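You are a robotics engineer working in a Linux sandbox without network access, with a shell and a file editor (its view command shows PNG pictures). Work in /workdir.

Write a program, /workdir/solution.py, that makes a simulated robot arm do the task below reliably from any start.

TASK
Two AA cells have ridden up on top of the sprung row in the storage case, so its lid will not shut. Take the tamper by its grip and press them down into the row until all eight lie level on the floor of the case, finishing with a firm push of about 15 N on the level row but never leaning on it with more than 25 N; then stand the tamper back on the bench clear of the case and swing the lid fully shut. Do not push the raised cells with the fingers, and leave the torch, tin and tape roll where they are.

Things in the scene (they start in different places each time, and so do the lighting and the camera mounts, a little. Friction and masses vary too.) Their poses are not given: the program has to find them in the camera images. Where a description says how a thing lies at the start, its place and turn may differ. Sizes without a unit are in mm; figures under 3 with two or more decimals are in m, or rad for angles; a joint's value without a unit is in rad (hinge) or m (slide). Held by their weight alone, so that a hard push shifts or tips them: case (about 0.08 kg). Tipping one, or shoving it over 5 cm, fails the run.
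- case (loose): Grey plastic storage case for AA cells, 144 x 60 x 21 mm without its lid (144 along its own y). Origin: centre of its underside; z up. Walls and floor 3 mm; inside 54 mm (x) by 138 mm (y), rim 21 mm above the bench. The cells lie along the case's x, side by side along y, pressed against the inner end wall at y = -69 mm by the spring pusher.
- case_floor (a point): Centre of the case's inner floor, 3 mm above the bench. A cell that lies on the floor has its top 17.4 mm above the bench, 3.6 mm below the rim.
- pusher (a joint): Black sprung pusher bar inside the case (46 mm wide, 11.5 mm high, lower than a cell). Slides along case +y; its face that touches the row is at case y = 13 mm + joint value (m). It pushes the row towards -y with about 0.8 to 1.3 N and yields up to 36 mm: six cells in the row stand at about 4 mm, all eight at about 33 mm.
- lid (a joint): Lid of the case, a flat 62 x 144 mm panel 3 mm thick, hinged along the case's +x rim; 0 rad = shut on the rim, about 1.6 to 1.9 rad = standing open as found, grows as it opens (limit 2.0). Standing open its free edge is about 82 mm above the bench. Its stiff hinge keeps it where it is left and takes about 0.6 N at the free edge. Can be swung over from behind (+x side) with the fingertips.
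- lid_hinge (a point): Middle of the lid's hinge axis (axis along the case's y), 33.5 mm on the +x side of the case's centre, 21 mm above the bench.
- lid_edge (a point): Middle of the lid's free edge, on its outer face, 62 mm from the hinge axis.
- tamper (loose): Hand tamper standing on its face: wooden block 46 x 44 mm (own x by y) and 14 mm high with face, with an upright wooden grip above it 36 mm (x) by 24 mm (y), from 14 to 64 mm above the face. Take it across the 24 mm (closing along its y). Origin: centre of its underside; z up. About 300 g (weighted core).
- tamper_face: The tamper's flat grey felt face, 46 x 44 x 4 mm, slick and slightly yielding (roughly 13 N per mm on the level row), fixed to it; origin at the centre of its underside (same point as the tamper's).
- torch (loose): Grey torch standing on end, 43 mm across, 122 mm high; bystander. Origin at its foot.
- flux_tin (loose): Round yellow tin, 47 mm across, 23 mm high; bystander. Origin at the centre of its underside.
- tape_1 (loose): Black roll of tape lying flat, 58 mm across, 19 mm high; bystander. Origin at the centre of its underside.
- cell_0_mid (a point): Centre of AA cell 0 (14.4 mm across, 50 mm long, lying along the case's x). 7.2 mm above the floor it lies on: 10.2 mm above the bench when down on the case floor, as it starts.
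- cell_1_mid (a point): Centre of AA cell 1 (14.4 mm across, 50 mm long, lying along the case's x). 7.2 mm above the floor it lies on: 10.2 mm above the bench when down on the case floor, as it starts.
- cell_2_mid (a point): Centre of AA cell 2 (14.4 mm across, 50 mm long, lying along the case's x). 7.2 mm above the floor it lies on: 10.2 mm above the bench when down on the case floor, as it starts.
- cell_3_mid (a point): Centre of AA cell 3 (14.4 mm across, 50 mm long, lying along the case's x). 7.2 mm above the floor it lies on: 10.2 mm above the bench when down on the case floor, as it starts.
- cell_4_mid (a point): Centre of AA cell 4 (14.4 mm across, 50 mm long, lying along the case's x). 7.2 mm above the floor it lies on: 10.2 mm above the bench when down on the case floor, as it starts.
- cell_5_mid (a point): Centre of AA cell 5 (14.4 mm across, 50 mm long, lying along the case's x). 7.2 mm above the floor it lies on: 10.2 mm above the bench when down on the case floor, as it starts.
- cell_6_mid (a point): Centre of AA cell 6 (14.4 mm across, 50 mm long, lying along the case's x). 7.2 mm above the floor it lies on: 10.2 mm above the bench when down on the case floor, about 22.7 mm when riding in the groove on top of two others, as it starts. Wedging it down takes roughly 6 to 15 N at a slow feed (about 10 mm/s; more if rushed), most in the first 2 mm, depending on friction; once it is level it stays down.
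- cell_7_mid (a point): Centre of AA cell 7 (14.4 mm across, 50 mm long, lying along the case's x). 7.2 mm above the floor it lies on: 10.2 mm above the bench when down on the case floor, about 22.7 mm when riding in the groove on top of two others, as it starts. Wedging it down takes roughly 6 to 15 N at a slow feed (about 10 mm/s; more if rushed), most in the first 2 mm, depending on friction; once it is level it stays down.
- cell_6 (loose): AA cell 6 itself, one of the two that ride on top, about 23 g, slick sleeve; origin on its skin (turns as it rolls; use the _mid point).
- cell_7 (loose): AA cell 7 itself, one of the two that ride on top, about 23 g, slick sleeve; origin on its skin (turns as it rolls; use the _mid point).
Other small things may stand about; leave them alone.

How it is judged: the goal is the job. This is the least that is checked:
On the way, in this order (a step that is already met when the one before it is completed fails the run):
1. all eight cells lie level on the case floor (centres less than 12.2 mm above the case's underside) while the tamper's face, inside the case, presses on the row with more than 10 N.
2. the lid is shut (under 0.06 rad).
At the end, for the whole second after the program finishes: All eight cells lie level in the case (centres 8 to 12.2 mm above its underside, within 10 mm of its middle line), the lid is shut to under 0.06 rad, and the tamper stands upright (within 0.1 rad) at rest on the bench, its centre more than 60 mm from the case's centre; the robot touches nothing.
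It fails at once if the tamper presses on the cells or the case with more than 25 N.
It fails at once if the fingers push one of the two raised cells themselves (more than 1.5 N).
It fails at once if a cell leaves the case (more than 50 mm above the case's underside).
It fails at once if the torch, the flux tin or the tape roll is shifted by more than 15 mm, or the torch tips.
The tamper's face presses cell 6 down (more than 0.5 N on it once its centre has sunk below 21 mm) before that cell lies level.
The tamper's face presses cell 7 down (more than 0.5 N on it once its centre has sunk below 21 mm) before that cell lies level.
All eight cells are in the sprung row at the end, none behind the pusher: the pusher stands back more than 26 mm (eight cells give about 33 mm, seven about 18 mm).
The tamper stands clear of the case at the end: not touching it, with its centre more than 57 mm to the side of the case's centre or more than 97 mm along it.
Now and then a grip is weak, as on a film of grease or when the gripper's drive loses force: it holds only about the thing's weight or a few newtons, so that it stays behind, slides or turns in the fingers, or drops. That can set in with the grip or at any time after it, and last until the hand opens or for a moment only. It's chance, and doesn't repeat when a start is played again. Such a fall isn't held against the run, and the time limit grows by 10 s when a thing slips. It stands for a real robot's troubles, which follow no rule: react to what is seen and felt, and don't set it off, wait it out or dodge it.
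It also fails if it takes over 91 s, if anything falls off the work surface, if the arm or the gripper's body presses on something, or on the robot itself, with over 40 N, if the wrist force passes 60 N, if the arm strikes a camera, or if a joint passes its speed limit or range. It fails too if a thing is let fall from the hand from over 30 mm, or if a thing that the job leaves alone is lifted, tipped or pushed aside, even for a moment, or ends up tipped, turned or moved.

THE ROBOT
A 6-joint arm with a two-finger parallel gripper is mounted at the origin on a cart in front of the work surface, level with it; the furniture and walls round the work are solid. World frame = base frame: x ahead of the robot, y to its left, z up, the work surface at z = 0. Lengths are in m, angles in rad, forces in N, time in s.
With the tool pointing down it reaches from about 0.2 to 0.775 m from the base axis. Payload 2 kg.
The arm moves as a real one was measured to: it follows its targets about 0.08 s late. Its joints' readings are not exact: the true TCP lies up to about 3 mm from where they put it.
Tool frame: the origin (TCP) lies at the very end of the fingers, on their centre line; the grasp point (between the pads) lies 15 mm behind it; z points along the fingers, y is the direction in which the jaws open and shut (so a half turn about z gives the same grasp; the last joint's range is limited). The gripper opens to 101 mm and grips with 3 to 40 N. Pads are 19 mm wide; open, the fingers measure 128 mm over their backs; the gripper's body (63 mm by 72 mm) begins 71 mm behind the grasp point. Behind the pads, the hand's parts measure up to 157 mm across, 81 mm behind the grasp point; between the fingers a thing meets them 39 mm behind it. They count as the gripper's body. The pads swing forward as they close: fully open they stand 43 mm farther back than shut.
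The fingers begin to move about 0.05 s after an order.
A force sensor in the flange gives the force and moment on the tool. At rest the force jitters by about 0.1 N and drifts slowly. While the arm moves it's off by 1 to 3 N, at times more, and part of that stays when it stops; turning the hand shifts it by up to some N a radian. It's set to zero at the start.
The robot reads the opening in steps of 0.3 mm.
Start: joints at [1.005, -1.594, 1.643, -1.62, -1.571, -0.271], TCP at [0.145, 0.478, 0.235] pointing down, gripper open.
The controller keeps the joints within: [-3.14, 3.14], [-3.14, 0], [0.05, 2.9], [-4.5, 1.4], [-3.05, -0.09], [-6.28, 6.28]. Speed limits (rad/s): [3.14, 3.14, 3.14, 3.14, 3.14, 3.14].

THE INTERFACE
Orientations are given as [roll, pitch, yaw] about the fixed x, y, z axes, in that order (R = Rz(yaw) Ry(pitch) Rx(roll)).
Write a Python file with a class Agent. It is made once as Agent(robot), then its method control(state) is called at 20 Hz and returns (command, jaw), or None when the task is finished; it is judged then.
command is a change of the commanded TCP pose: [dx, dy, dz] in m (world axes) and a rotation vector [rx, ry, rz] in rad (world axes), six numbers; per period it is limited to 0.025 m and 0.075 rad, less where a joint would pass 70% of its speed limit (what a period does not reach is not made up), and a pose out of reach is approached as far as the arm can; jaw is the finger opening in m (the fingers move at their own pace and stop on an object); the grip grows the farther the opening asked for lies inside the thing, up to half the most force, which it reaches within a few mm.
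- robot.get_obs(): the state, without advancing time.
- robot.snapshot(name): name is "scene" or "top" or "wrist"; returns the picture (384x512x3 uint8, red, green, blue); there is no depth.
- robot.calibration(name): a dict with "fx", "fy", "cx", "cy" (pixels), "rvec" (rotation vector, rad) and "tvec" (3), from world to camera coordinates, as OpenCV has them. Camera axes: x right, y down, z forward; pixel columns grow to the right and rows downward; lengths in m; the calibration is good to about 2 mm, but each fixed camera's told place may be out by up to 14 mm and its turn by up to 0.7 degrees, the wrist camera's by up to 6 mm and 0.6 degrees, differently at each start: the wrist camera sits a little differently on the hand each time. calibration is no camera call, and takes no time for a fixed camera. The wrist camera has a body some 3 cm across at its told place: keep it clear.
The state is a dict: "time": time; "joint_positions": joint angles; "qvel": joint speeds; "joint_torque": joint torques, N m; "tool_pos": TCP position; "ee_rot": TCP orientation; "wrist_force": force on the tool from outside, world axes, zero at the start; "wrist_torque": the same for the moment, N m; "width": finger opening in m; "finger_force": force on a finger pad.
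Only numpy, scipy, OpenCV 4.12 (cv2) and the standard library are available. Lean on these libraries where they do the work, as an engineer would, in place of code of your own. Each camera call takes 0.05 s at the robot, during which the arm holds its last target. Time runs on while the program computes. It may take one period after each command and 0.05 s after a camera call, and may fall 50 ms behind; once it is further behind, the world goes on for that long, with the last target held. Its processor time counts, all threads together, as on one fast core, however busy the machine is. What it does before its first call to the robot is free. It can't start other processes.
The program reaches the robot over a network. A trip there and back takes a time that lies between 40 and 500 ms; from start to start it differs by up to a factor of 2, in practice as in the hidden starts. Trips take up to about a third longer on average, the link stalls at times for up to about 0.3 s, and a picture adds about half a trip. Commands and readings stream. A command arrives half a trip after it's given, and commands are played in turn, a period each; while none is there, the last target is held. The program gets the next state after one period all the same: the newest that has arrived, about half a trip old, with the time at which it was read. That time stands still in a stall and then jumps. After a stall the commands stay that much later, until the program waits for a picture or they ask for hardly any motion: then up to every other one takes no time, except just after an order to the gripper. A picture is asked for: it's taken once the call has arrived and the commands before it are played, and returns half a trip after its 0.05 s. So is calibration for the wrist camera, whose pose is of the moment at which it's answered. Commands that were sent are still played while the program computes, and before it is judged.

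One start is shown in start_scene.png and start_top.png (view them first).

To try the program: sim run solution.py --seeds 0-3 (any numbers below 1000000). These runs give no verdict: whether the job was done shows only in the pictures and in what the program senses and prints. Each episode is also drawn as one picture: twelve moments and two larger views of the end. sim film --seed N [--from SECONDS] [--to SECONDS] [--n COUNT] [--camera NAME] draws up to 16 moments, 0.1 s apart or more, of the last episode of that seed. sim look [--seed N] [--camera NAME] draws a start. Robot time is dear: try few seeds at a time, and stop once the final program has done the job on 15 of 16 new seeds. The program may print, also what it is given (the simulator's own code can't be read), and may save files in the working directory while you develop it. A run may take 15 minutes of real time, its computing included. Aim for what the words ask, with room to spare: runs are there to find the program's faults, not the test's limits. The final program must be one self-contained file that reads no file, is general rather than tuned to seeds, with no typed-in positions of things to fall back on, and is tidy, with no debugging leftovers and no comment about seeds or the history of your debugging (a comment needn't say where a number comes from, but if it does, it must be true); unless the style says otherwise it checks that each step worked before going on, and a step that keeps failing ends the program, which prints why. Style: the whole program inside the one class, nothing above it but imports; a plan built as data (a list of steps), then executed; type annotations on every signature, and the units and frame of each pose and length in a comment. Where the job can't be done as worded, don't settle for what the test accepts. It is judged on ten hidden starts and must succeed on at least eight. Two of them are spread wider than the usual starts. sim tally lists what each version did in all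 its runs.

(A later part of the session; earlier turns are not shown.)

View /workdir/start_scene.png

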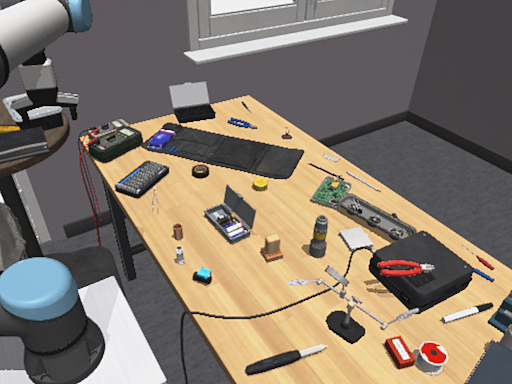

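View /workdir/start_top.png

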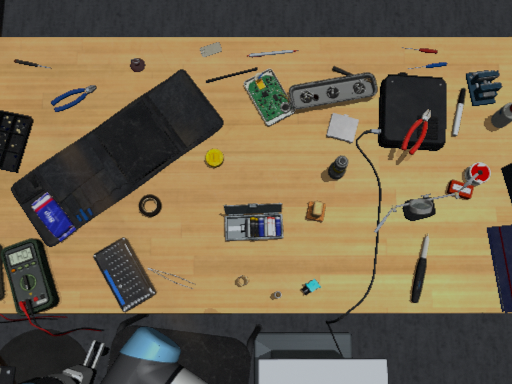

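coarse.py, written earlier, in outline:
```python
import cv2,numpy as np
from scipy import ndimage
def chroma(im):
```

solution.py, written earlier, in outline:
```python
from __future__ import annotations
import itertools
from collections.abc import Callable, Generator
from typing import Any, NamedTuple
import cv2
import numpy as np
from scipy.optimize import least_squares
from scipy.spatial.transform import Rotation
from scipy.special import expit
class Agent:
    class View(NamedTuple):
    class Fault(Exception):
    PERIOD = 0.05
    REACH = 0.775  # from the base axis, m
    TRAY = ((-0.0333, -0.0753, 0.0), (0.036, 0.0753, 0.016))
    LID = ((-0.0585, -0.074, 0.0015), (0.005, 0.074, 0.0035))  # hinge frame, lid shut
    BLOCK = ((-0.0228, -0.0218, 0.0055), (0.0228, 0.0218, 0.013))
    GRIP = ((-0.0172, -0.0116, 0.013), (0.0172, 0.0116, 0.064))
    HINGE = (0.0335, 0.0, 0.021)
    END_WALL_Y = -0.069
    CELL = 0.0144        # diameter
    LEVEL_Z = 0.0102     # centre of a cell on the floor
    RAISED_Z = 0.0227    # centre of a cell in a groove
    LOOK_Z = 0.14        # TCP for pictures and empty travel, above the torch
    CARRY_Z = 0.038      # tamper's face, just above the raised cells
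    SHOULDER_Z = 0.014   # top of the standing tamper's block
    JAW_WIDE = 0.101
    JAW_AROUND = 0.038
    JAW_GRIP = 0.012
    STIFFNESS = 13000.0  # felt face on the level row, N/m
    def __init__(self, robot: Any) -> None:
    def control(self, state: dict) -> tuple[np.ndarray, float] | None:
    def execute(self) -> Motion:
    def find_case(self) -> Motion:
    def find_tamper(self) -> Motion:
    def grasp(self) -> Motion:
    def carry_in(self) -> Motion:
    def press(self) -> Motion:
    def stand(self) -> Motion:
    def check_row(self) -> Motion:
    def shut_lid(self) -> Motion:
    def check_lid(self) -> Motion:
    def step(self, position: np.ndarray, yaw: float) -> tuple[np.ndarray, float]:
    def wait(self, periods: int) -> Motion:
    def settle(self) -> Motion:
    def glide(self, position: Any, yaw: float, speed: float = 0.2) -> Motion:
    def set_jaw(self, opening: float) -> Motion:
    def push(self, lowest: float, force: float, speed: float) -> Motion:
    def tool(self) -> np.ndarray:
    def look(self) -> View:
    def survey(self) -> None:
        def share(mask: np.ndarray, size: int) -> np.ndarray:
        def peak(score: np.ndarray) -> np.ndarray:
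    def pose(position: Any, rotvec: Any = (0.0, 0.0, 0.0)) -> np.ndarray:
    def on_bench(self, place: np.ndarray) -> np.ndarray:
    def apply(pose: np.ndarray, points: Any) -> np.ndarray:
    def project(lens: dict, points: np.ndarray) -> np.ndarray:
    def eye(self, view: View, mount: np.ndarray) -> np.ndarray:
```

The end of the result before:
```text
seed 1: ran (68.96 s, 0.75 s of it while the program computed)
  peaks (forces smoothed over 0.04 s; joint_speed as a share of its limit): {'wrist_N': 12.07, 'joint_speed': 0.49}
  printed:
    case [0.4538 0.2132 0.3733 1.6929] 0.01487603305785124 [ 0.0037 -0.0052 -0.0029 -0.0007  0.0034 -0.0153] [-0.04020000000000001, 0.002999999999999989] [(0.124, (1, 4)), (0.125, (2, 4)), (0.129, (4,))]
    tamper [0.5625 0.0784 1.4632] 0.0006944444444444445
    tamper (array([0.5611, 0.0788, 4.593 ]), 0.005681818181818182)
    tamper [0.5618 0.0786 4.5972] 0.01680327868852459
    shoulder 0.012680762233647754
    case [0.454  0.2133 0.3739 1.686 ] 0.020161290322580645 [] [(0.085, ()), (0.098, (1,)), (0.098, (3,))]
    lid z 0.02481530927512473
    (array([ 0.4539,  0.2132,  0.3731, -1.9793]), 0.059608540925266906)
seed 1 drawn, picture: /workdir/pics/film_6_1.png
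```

```bash
cd /workdir; cat > show.py <<'E'
import pickle,cv2,numpy as np,sys
D=pickle.load(open(f'd/r{sys.argv[1]}.pkl','rb')); L=D['log']
t0,t1=(float(sys.argv[2]),float(sys.argv[3])) if len(sys.argv)>3 else (0,999)
P=[p for p in D['pics'] if p[0]=='wrist' and t0<=p[2]['time']<=t1]
ims=[]
for p in P:
    i=cv2.resize(p[1][40:320,116:396,::-1],(380,380),interpolation=cv2.INTER_CUBIC); cv2.putText(i,'%.1f'%p[2]['time'],(5,20),0,.7,(0,255,0),2); ims.append(i)
while len(ims)%5 or not ims: ims.append(np.zeros((380,380,3),np.uint8))
M=np.vstack([np.hstack(ims[i:i+5]) for i in range(0,len(ims),5)])
L=L[(L[:,0]>=t0)&(L[:,0]<=t1)]
G=np.full((600,1900,3),255,np.uint8); x=(L[:,0]-L[0,0])/(L[-1,0]-L[0,0])*1899
for f in range(-5,26,5): cv2.line(G,(0,500-f*20),(1900,500-f*20),(210,)*3); cv2.putText(G,f'{f}N {f*4}mm',(0,498-f*20),0,.4,(0,0,0))
for t in range(int(L[0,0])+1,int(L[-1,0])+1,2): xx=int((t-L[0,0])/(L[-1,0]-L[0,0])*1899); cv2.line(G,(xx,0),(xx,600),(230,)*3); cv2.putText(G,str(t),(xx,595),0,.4,(0,0,0))
for y,c in ((L[:,4]*20,(255,160,160)),(L[:,5]*20,(120,220,120)),(L[:,3]*5000,(0,0,0)),(L[:,8]*20,(200,0,200)),(L[:,7]*5000,(0,180,230)),(L[:,6]*20,(0,0,255))):
    cv2.polylines(G,[np.c_[x,500-y].astype(np.int32)],False,c,1,cv2.LINE_AA)
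cv2.imwrite('m.png',np.vstack([M,G]))
E
python3 show.py 1
```

View /workdir/m.png

View /workdir/pics/film_6_1.png

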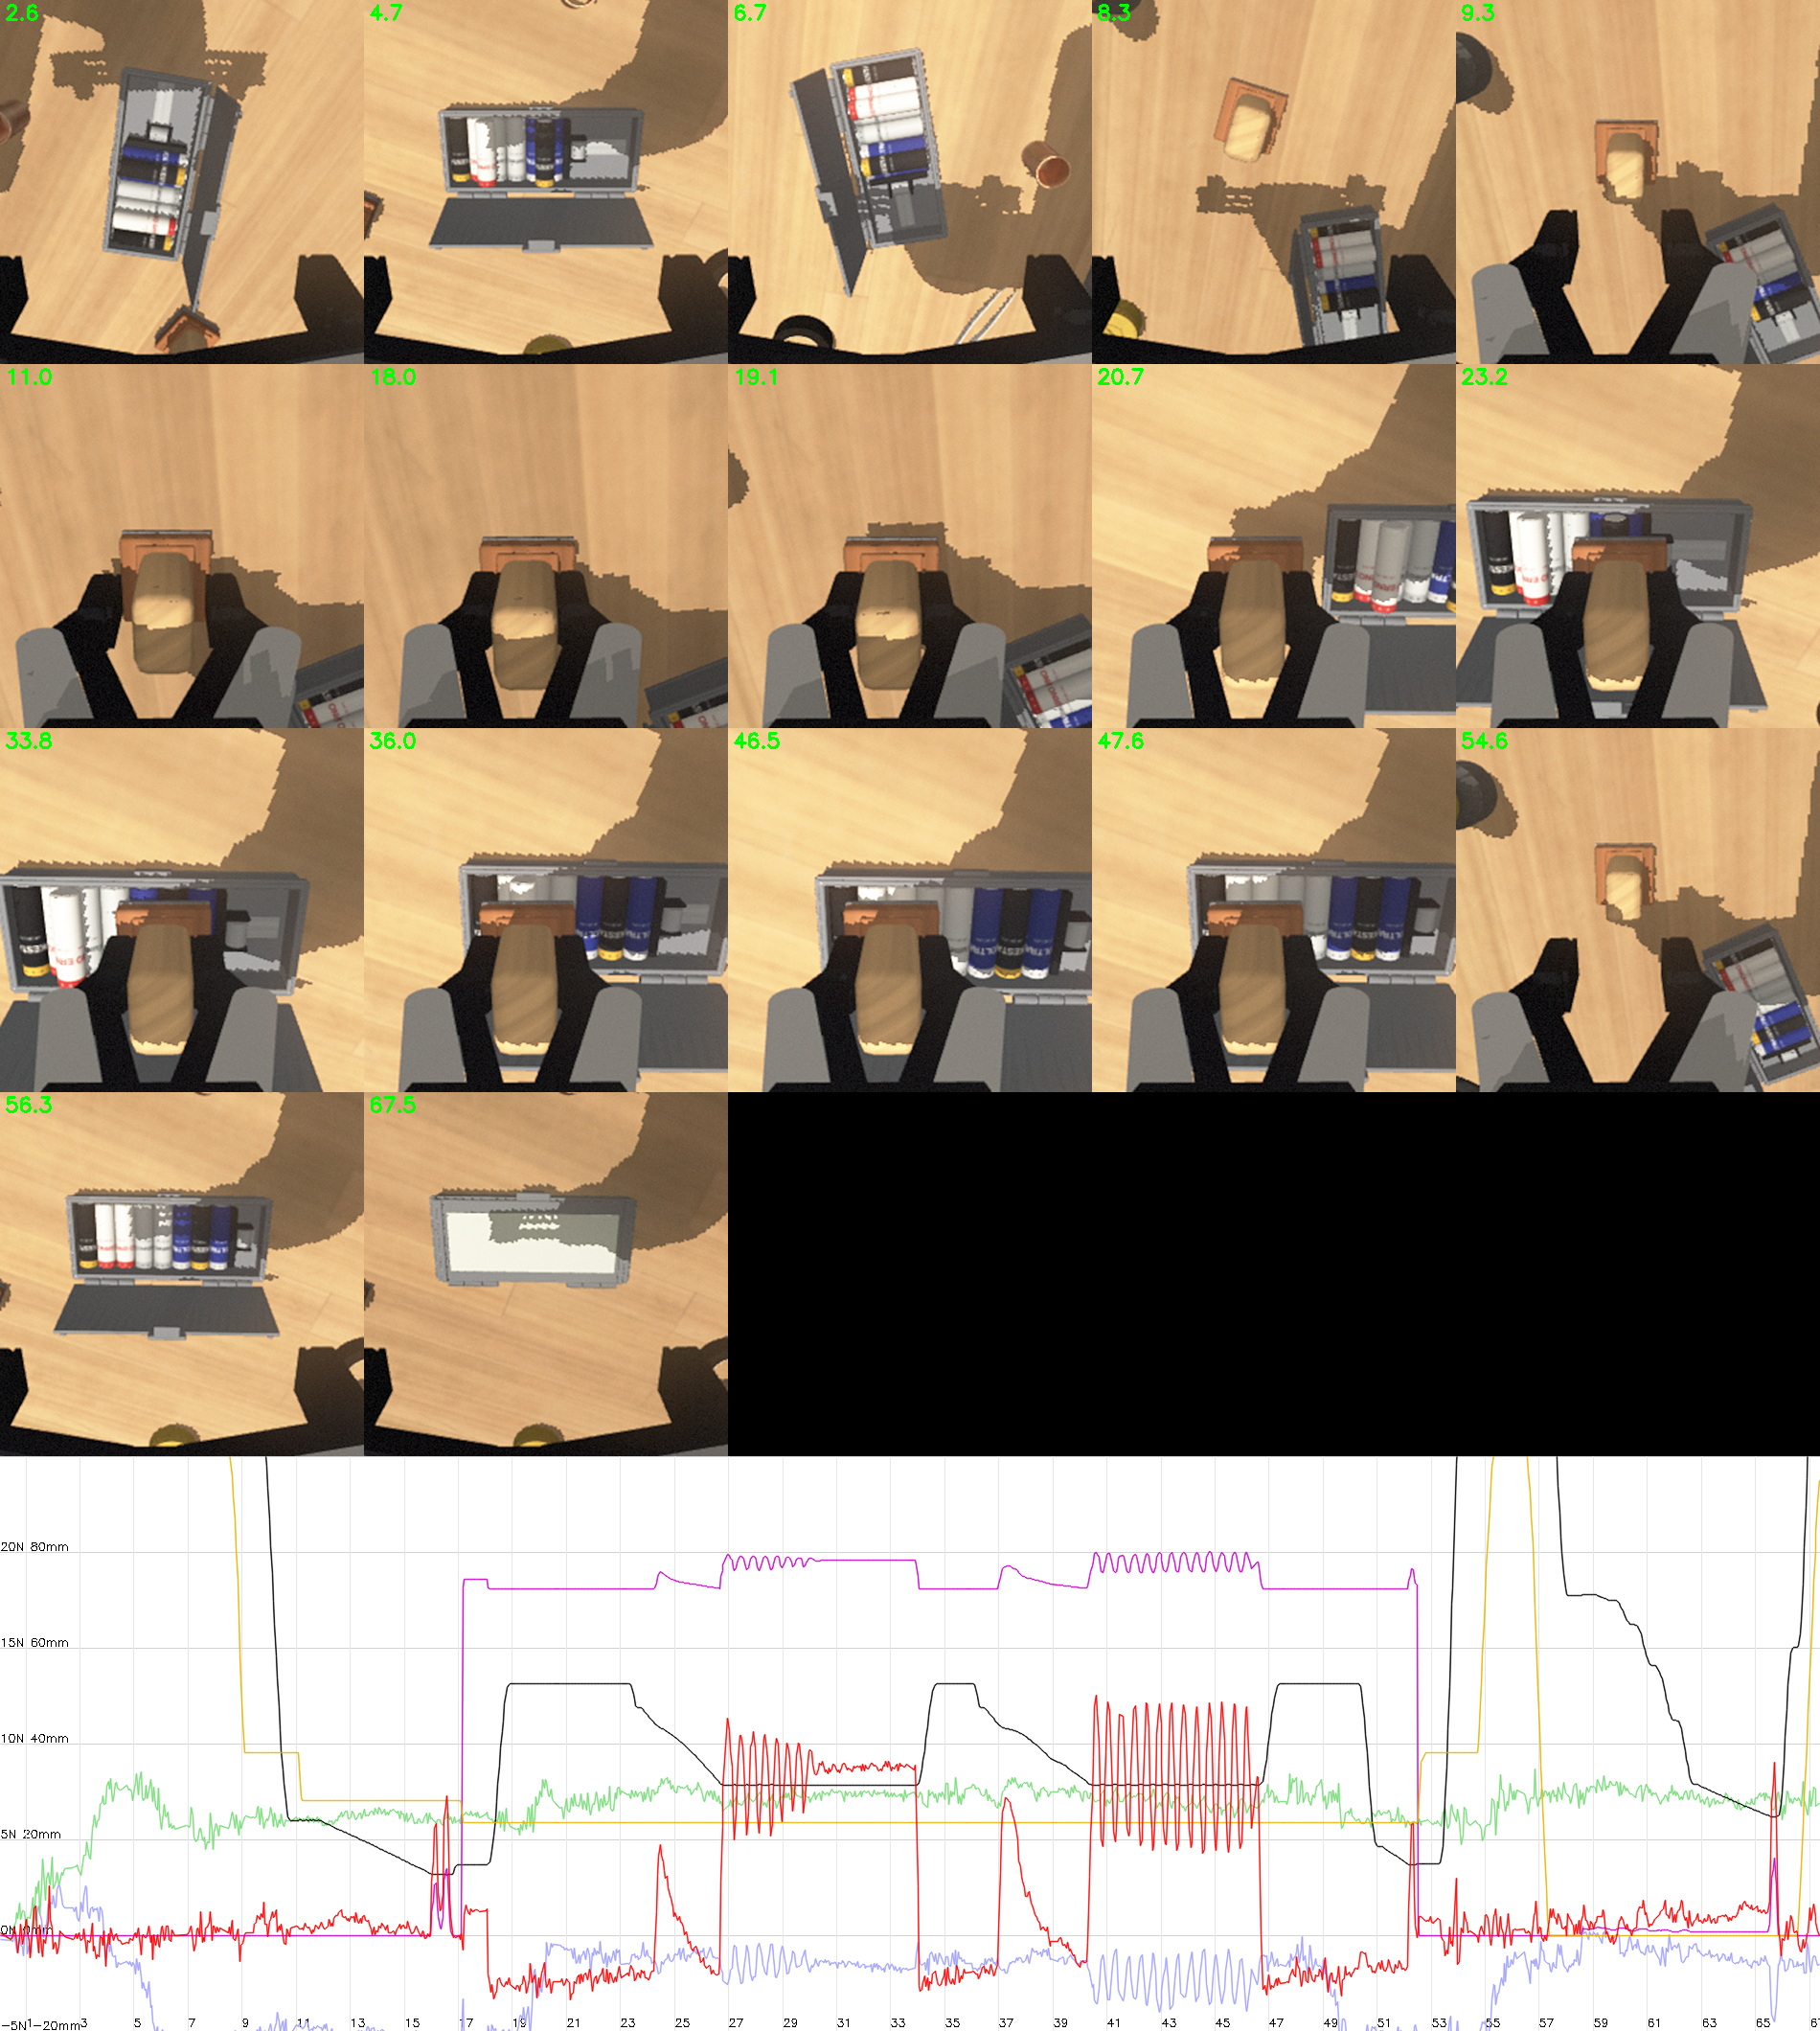

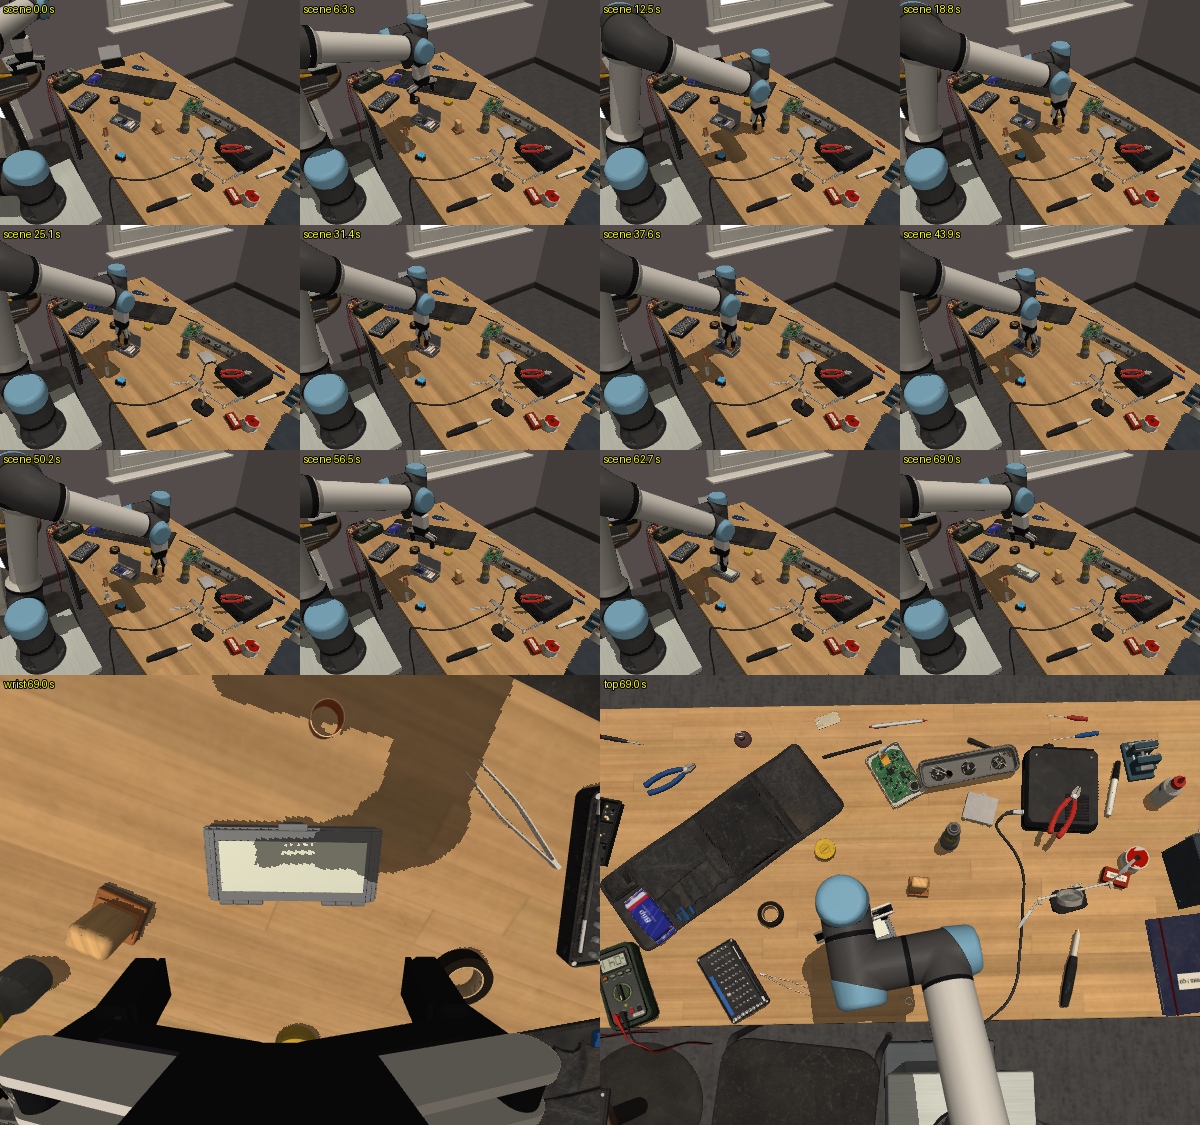

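```bash
cd /workdir; python3 - <<'E'
import pickle,numpy as np
np.set_printoptions(precision=2,suppress=True,linewidth=200)
D=pickle.load(open('d/r1.pkl','rb'));L=D['log'];print(D['keep'])
for a,b in((15.8,16.8),(17,18.4),(24,24.9),(26.5,27.9),(31,31.2),(36.9,37.6),(65.4,66)):
    m=L[(L[:,0]>a)&(L[:,0]<b)]; print(np.c_[m[:,0],m[:,3]*1e3,m[:,11]*1e3,m[:,6],m[:,7]*1e3,m[:,8]]);print()
E
```

```text
{'position': array([0.45, 0.21, 0.14]), 'yaw': np.float64(3.514907692546488), 'jaw': 0.101, 'lens': {'fx': 316.40933875408246, 'fy': 316.40933875408246, 'cx': 251.9530515556803, 'cy': 184.857760356797, 'rvec': array([-2.72,  0.41,  0.08]), 'tvec': array([-0.  ,  0.39,  0.6 ])}, 'told_mount': array([[-0.  , -0.92, -0.38,  0.09],
       [ 1.  , -0.  , -0.  ,  0.  ],
       [ 0.  , -0.38,  0.92, -0.18],
       [ 0.  ,  0.  ,  0.  ,  1.  ]]), 'mount': array([ 0.  , -0.01, -0.  , -0.  ,  0.  , -0.02]), 'case': array([0.45, 0.21, 0.37, 1.69]), 'tamper': array([0.56, 0.08, 4.6 ]), 'torch': array([0.65, 0.03]), 'raised': [-0.04020000000000001, 0.002999999999999989], 'face': np.float64(0.014680762233647754)}
[[15.82 13.24 12.63 -0.13 28.12  0.  ]
 [15.87 13.12 12.49  0.06 28.12  0.  ]
 [15.93 12.96 12.34 -0.07 28.12  0.  ]
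 [15.97 12.8  12.19  0.2  28.12  0.  ]
 [16.02 12.68 12.36  2.79 28.12  1.2 ]
 [16.07 12.66 12.47  3.88 28.12  1.83]
 [16.12 12.62 12.57  5.59 28.12  2.64]
 [16.18 12.63 12.62  5.82 28.12  2.73]
 [16.23 12.66 12.57  3.68 28.12  1.61]
 [16.27 12.69 12.31  2.24 28.12  0.95]
 [16.32 12.71 12.17  1.29 28.12  0.44]
 [16.38 12.72 12.13  1.37 28.12  0.34]
 [16.43 12.68 12.12  2.14 28.12  0.94]
 [16.48 12.62 12.42  6.03 28.12  2.86]
 [16.52 12.6  12.59  6.74 28.12  3.33]
 [16.57 12.6  12.68  7.28 28.12  3.46]
 [16.62 12.61 13.2   6.45 28.12  2.95]
 [16.68 12.68 14.16  1.93 28.12  0.84]
 [16.72 12.72 14.68  0.98 28.12  0.23]
 [16.77 12.78 14.68  0.12 28.12  0.  ]]

[[17.02 14.71 14.68 -0.03 28.12  0.  ]
 [17.07 14.69 14.68 -0.22 28.12  0.  ]
 [17.12 14.69 14.68  0.09 27.55  0.  ]
 [17.18 14.77 14.68 -0.78 23.57 18.14]
 [17.23 14.78 14.68  1.01 23.57 18.56]
 [17.27 14.78 14.68  1.58 23.57 18.55]
 [17.32 14.78 14.68  1.4  23.57 18.55]
 [17.38 14.78 14.68  1.15 23.57 18.55]
 [17.43 14.78 14.68  1.1  23.57 18.55]
 [17.48 14.78 14.68  1.35 23.57 18.55]
 [17.52 14.78 14.68  1.21 23.57 18.55]
 [17.52 14.78 14.68  1.21 23.57 18.55]
 [17.62 14.78 14.68  1.34 23.57 18.55]
 [17.68 14.78 14.68  1.3  23.57 18.55]
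 [17.73 14.78 14.68  1.33 23.57 18.55]
 [17.77 14.78 15.16  1.24 23.57 18.55]
 [18.02 14.78 16.53  1.29 23.57 18.55]
 [18.07 14.78 18.63  1.36 23.57 18.56]
 [18.12 14.84 21.35 -2.03 23.57 18.11]
 [18.17 15.25 24.53 -2.58 23.57 18.07]
 [18.21 16.24 28.06 -2.96 23.57 18.07]
 [18.25 17.78 31.78 -2.58 23.57 18.07]
 [18.31 20.72 35.58 -3.33 23.57 18.07]
 [18.37 24.35 39.3  -3.04 23.57 18.07]]

[[24.02 45.83 44.53 -2.31 23.57 18.08]
 [24.07 45.51 44.23 -2.34 23.57 18.08]
 [24.12 45.12 43.89 -1.98 23.57 18.08]
 [24.17 44.82 43.57 -1.88 23.57 18.08]
 [24.23 44.45 43.23 -1.86 23.57 18.08]
 [24.27 44.14 42.96 -0.73 23.57 18.14]
 [24.32 43.89 42.79  1.23 23.57 18.39]
 [24.38 43.69 42.69  3.1  23.57 18.65]
 [24.42 43.53 42.6   4.14 23.57 18.84]
 [24.48 43.31 42.46  4.71 23.57 18.97]
 [24.52 43.16 42.29  4.18 23.57 18.95]
 [24.57 43.02 42.12  3.83 23.57 18.87]
 [24.62 42.91 41.97  3.39 23.57 18.83]
 [24.68 42.74 41.78  2.98 23.57 18.77]
 [24.73 42.56 41.61  3.1  23.57 18.73]
 [24.77 42.37 41.39  2.5  23.57 18.68]
 [24.82 42.18 41.17  2.06 23.57 18.63]
 [24.88 41.98 40.96  1.95 23.57 18.6 ]]

[[26.52 32.78 31.53 -2.08 23.57 18.13]
 [26.57 32.48 31.22 -2.09 23.57 18.12]
 [26.62 32.15 30.9  -2.01 23.57 18.11]
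 [26.68 31.8  30.6  -1.22 23.57 18.09]
 [26.73 31.57 30.53  2.8  23.57 18.71]
 [26.77 31.47 30.57  5.67 23.57 19.04]
 [26.8  31.4  30.64  7.7  23.57 19.32]
 [26.8  31.4  30.67  7.7  23.57 19.32]
 [26.8  31.4  30.68  7.7  23.57 19.32]
 [26.98 31.25 30.94 11.33 23.57 19.87]
 [27.02 31.26 31.02 10.68 23.57 19.83]
 [27.07 31.29 30.84  9.6  23.57 19.69]
 [27.12 31.32 30.75  8.76 23.57 19.55]
 [27.18 31.39 30.64  6.34 23.57 19.18]
 [27.23 31.44 30.57  5.   23.57 19.02]
 [27.27 31.4  30.58  6.41 23.57 19.16]
 [27.32 31.35 30.62  7.88 23.57 19.42]
 [27.36 31.32 30.67  9.1  23.57 19.57]
 [27.43 31.28 30.91 10.41 23.57 19.77]
 [27.47 31.27 31.01 10.44 23.57 19.78]
 [27.52 31.29 30.84  9.81 23.57 19.74]
 [27.57 31.31 30.75  8.87 23.57 19.61]
 [27.62 31.38 30.64  6.53 23.57 19.23]
 [27.68 31.43 30.58  5.25 23.57 19.05]
 [27.73 31.4  30.58  6.41 23.57 19.16]
 [27.77 31.35 30.63  8.13 23.57 19.41]
 [27.82 31.3  30.7   9.82 23.57 19.62]
 [27.88 31.28 30.92 10.12 23.57 19.76]]

[[31.02 31.31 30.67  8.54 23.57 19.57]
 [31.07 31.31 30.67  8.63 23.57 19.57]
 [31.11 31.32 30.66  8.45 23.57 19.57]
 [31.17 31.32 30.67  8.74 23.57 19.57]]

[[36.95 44.25 43.04 -1.5  23.57 18.08]
 [36.99 43.99 42.83  0.32 23.57 18.31]
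 [37.05 43.72 42.72  3.28 23.57 18.66]
 [37.1  43.53 42.66  5.39 23.57 18.91]
 [37.15 43.36 42.58  6.42 23.57 19.13]
 [37.2  43.24 42.5   6.8  23.57 19.22]
 [37.25 43.16 42.44  7.16 23.57 19.24]
 [37.3  43.11 42.38  7.13 23.57 19.26]
 [37.34 43.06 42.32  7.03 23.57 19.27]
 [37.4  42.99 42.25  6.92 23.57 19.26]
 [37.45 42.92 42.17  6.65 23.57 19.23]
 [37.5  42.84 42.08  6.4  23.57 19.19]
 [37.55 42.77 41.98  6.07 23.57 19.15]
 [37.59 42.69 41.89  5.87 23.57 19.12]]

[[65.44 25.02 24.43  1.21 -0.    0.19]
 [65.51 24.86 24.32  1.78  0.    0.56]
 [65.55 24.79 24.54  4.23  0.    1.8 ]
 [65.61 24.74 24.71  6.86  0.    2.98]
 [65.66 24.71 24.82  7.99  0.    3.49]
 [65.71 24.69 26.02  9.05  0.    4.02]
 [65.76 24.74 29.26  6.04  0.    2.62]
 [65.81 24.81 33.94  3.06  0.    1.09]
 [65.86 24.88 39.49  0.66  0.    0.02]
 [65.89 25.17 45.33  0.09 -0.    0.  ]
 [65.96 27.42 50.88 -1.05 -0.    0.  ]
 [65.99 29.64 55.56 -0.2  -0.    0.  ]]
```

```bash
cd /workdir; cat > lib.py <<'E'
import pickle,cv2,numpy as np,glob,time
cv2.setNumThreads(1)
from solution import Agent
from scipy.spatial.transform import Rotation as R
np.set_printoptions(precision=4,suppress=True,linewidth=200)
def tool(o):
    T=np.eye(4);T[:3,:3]=R.from_euler('xyz',o['ee_rot']).as_matrix();T[:3,3]=o['tool_pos'];return T
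def load(s):
    D=pickle.load(open(f'd/r{s}.pkl','rb')); A=Agent.__new__(Agent); A.__dict__.update(D['keep'])
    P=[p for p in D['pics'] if p[0]=='wrist']
    return A,[A.View(tool(p[2]),A.colours(p[1])) for p in P],P,D
def rect(A,v,im,frame,z,xr,yr,px):
    X,Y=np.meshgrid(np.arange(*xr,px),np.arange(*yr,px),indexing='ij')
    p=A.project(A.lens,A.apply(np.linalg.inv(A.eye(v,A.mount))@frame,np.dstack([X,Y,X*0+z]))).astype(np.float32)
    return cv2.remap(im[...,::-1].copy(),p,None,cv2.INTER_CUBIC)
E
python3 - <<'E'
from lib import *
A,V,P,D=load(1)
rows=[]
for z in (0,0.03,0.045):
    rows.append(np.hstack([rect(A,V[i],P[i][1],np.eye(4),z,(0.27,0.40),(0.0,0.26),0.0005) for i in (1,2,3)]))
r=[]
for i,z in ((0,.021),(1,.021),(2,.021),(10,.0174),(12,0.0174)):
    im=rect(A,V[i],P[i][1],A.on_bench(A.case),z,(-0.04,0.04),(-0.078,0.078),0.0002)
    for x in (-27,27): im[int((x+40)*5),::4]=(0,255,0)
    for y in (-69,69): im[::4,int((y+78)*5)]=(0,255,0)
    r.append(im)
cv2.imwrite('m.png',np.vstack(rows+[np.hstack(r[:2])[:,:1560],np.hstack(r[2:4])[:,:1560]]))
for i in (5,6,7,8,9,11,13):
    e=A.eye(V[i],A.mount); print(i,V[i].tool[:3,3])
print(A.fit_tamper([V[5]],A.tamper,(2,1)),A.fit_tamper([V[6]],A.tamper,(2,1)),A.fit_tamper([V[14]],A.tamper,(2,1)),A.tamper)
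E
```

View /workdir/m.png

```text
5 [0.5618 0.0786 0.024 ]
6 [0.5619 0.0786 0.0148]
7 [0.5616 0.0786 0.0525]
8 [0.4891 0.1089 0.0525]
9 [0.4512 0.2193 0.0525]
11 [0.467  0.1791 0.0525]
13 [0.467  0.1791 0.0525]
(array([0.5611, 0.0796, 4.5711]), 0.03139013452914798) (array([0.5616, 0.0795, 4.6075]), 0.21544715447154472) (array([0.5615, 0.0788, 4.6026]), 0.00539568345323741) [0.5618 0.0786 4.5972]
```

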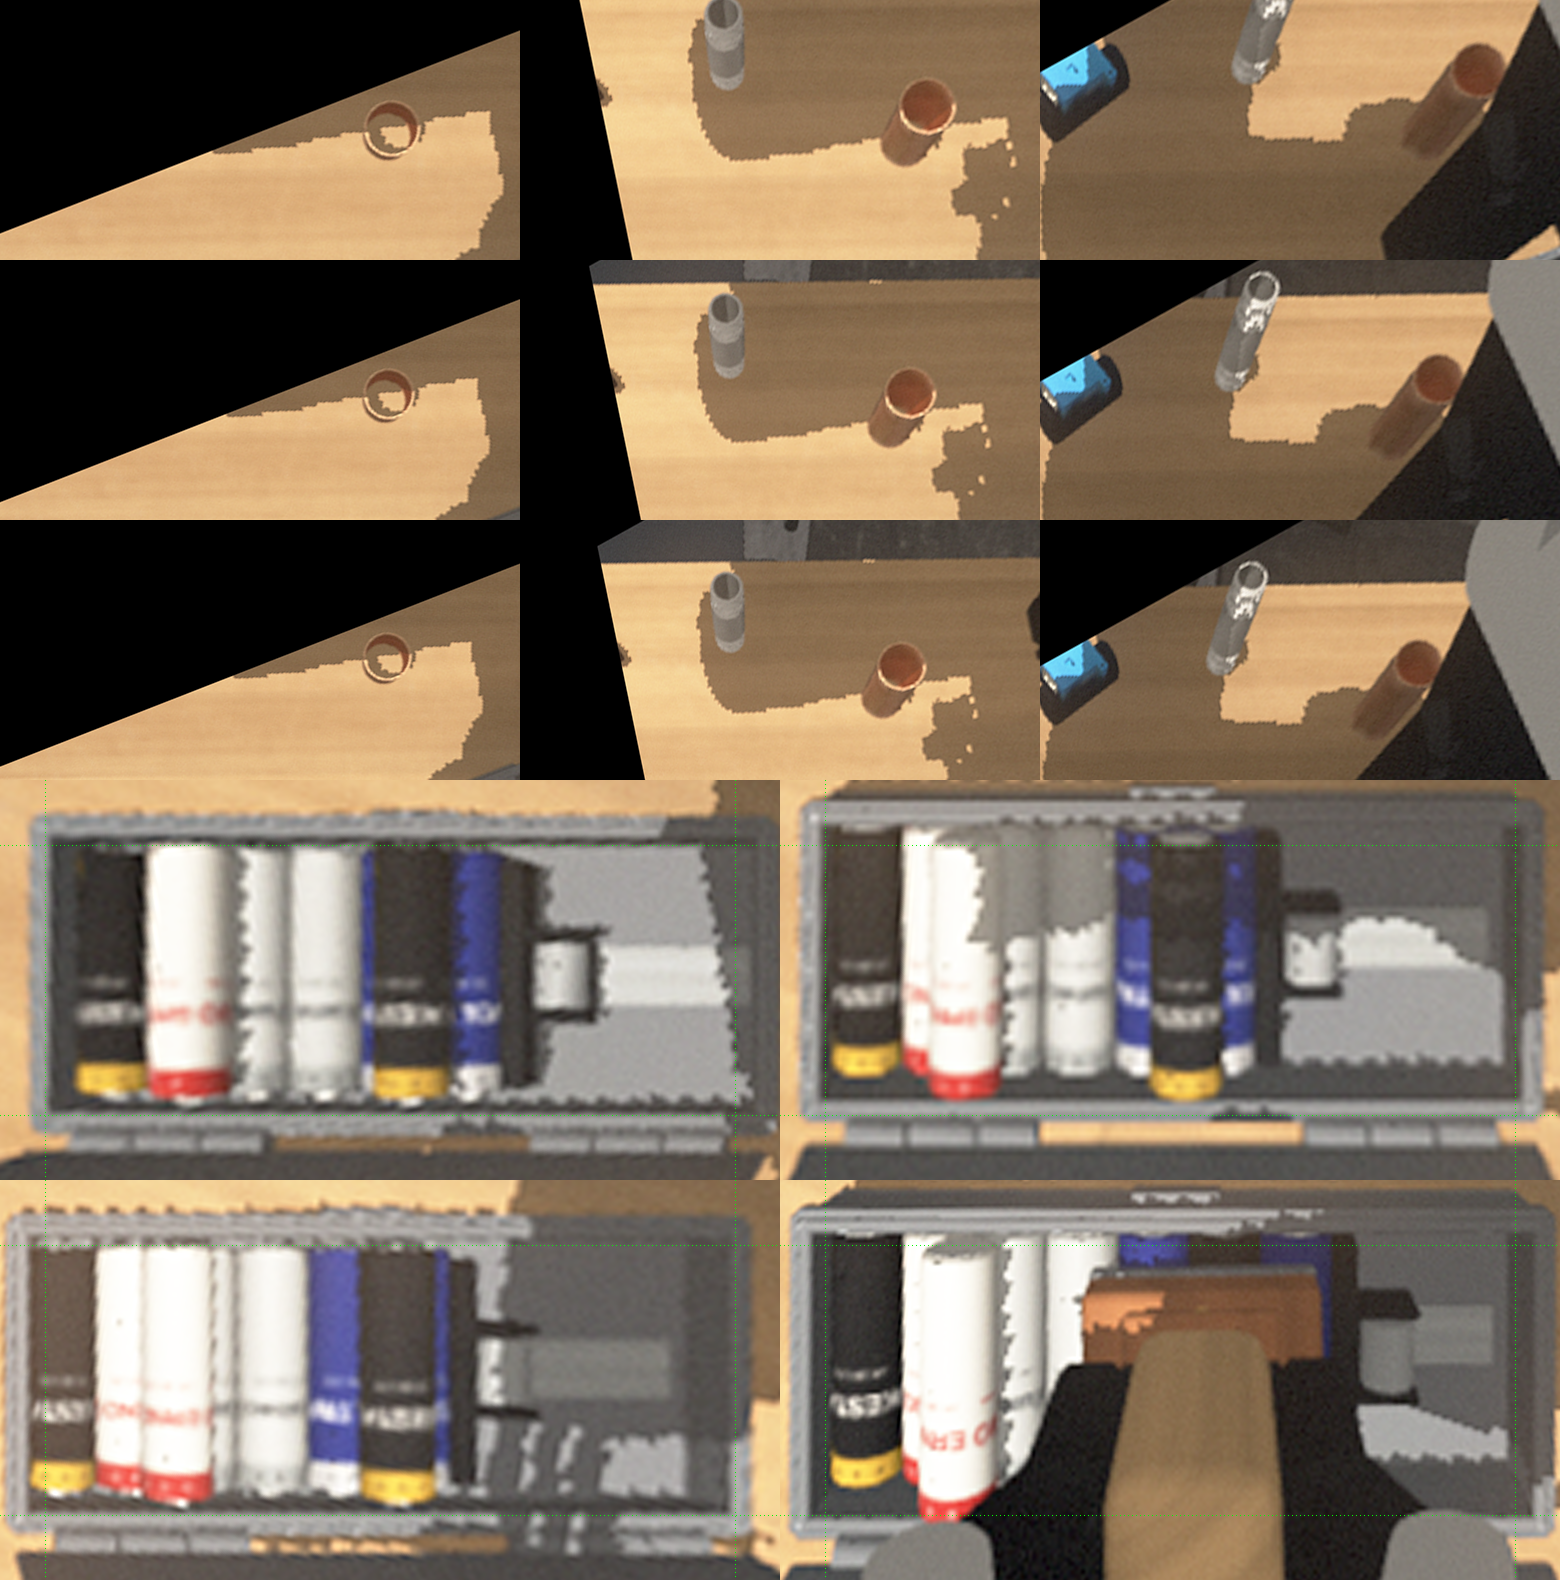

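```bash
cd /workdir; cat > t2.py <<'E'
from lib import *
from coarse import coarse
sets=[]
for f in sorted(glob.glob('d/p6*.pkl')):
    L=pickle.load(open(f,'rb')); A=Agent.__new__(Agent)
    case,tam,tor,_=coarse(L[0][1],L[0][2])
    A.lens=L[2][2]; A.told_mount=np.linalg.inv(A.pose(A.lens['tvec'],A.lens['rvec'])@tool(L[2][3])); A.mount=np.zeros(6)
    V=[A.View(tool(l[3]),A.colours(l[1])) for l in L[2:]]
    c,m=A.fit_case(V[:1],np.r_[case,1.75],(10,4,1.5));A.case,m=A.fit_case(V[:3],c,(4,2,1),True)
    A.tamper,m=A.spot_tamper(V[3],tam); sets.append((A,V,[l[1] for l in L[2:]]))
A,V,P,D=load(1); sets.append((A,V[:5],[p[1] for p in P]))
pickle.dump([(A.__dict__,[tuple(v) for v in V],I) for A,V,I in sets],open('d/sets.pkl','wb'))
for A,V,I in sets:
    m0=A.mount.copy(); out=[]
    for dy in np.arange(-1,4.1,0.5):
        A.mount=m0+[0,dy*1e-3,0,0,0,0]; A.raised_cells(V[:3]); out.append([d[0] for d in A.dbg if d[1]==(1,4)][:1])
    A.mount=m0; print(m0,out)
masks=[]
for A,V,I in sets: masks+=[A.greyness(x.colour) for x in V[:3]]+[A.redness(x.colour) for x in V[3:]]
def outl(w,j,px):
    k,i=divmod(j,5); A,V,_=sets[k]; v=w[13*k:]; s=w[65:]*1e-3
    A.TRAY=((-0.0327-s[0],-0.074-s[1],0.005+s[2]),(0.036+s[3],0.074+s[1],0.021))
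    A.LID=((-0.062-s[4],-0.073-s[5],0.0005+s[6]),(0.005,0.073+s[5],0.003+s[7]))
    A.BLOCK=((-0.023-s[8],-0.022-s[8],0.0055),(0.023+s[8],0.022+s[8],0.013))
    A.GRIP=((-0.017-s[9],-0.012-s[10],0.014),(0.017+s[9],0.012+s[10],0.063))
    e=A.eye(V[i],v[7:13])
    return A.case_outline(e,v[:4],px) if i<3 else A.block_outline(e,A.on_bench(v[4:7]),px)
v0=[np.r_[A.case,A.tamper,A.mount+[0,.0015,0,0,0,0]] for A,_,_ in sets]
w,m=A.fit(masks,outl,np.r_[np.ravel(v0),np.zeros(11)],np.r_[np.tile(np.r_[.03,.03,.3,.3,.03,.03,.3,[.002]*3,[.002]*3],5),[.5]*11],(2,1,1))
print(w[:65].reshape(5,13),m,dict(enumerate(w[65:].round(1).tolist())))
E
OMP_NUM_THREADS=1 python3 t2.py
```

```text
[-0.0001 -0.0076 -0.0032 -0.0062 -0.0059 -0.001 ] [[0.196], [0.181], [0.165], [0.148], [0.132], [0.121], [0.118], [0.121], [0.132], [0.148], [0.166]]
[ 0.0056 -0.003   0.0018  0.0003  0.0012  0.0001] [[0.158], [0.147], [0.134], [0.122], [0.111], [0.104], [0.104], [0.109], [0.119], [0.132], [0.145]]
[ 0.0029 -0.0071 -0.0018 -0.0115  0.0061  0.0007] [[0.142], [0.13], [0.121], [0.111], [0.102], [0.097], [0.096], [0.099], [0.105], [0.115], [0.127]]
[-0.0034 -0.0065 -0.0007 -0.0033  0.0088  0.0016] [[0.164], [0.153], [0.142], [0.133], [0.123], [0.117], [0.116], [0.119], [0.126], [0.138], [0.15]]
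[ 0.0037 -0.0052 -0.0029 -0.0007  0.0034 -0.0153] [[0.139], [0.131], [0.123], [0.115], [0.109], [0.103], [0.102], [0.104], [0.109], [0.117], [0.126]]
[[ 0.5129  0.0972 -0.3369  1.8706  0.552  -0.1073  2.8805 -0.0002 -0.006  -0.0005 -0.0057 -0.0056 -0.0009]
 [ 0.4605  0.2341 -0.3711  1.8791  0.5552 -0.0473  0.7155  0.0051 -0.0014  0.0042  0.0013  0.0025  0.0006]
 [ 0.5222  0.0876 -0.1078  1.6196  0.4717 -0.0526  1.2983  0.0027 -0.0058  0.0009 -0.0124  0.0066  0.0009]
 [ 0.4163  0.2054 -0.389   1.7742  0.4929 -0.0977 -0.6366 -0.0036 -0.0051  0.0019 -0.0036  0.0097  0.0019]
 [ 0.4533  0.2132  0.3554  1.6878  0.5615  0.0805  4.5847  0.004  -0.0055  0.0007 -0.0077  0.001   0.0014]] 0.014220120614035088 {0: -0.7, 1: -0.4, 2: 4.7, 3: 0.2, 4: 0.2, 5: -0.8, 6: 0.3, 7: -0.4, 8: -0.5, 9: -0.1, 10: -0.5}
```

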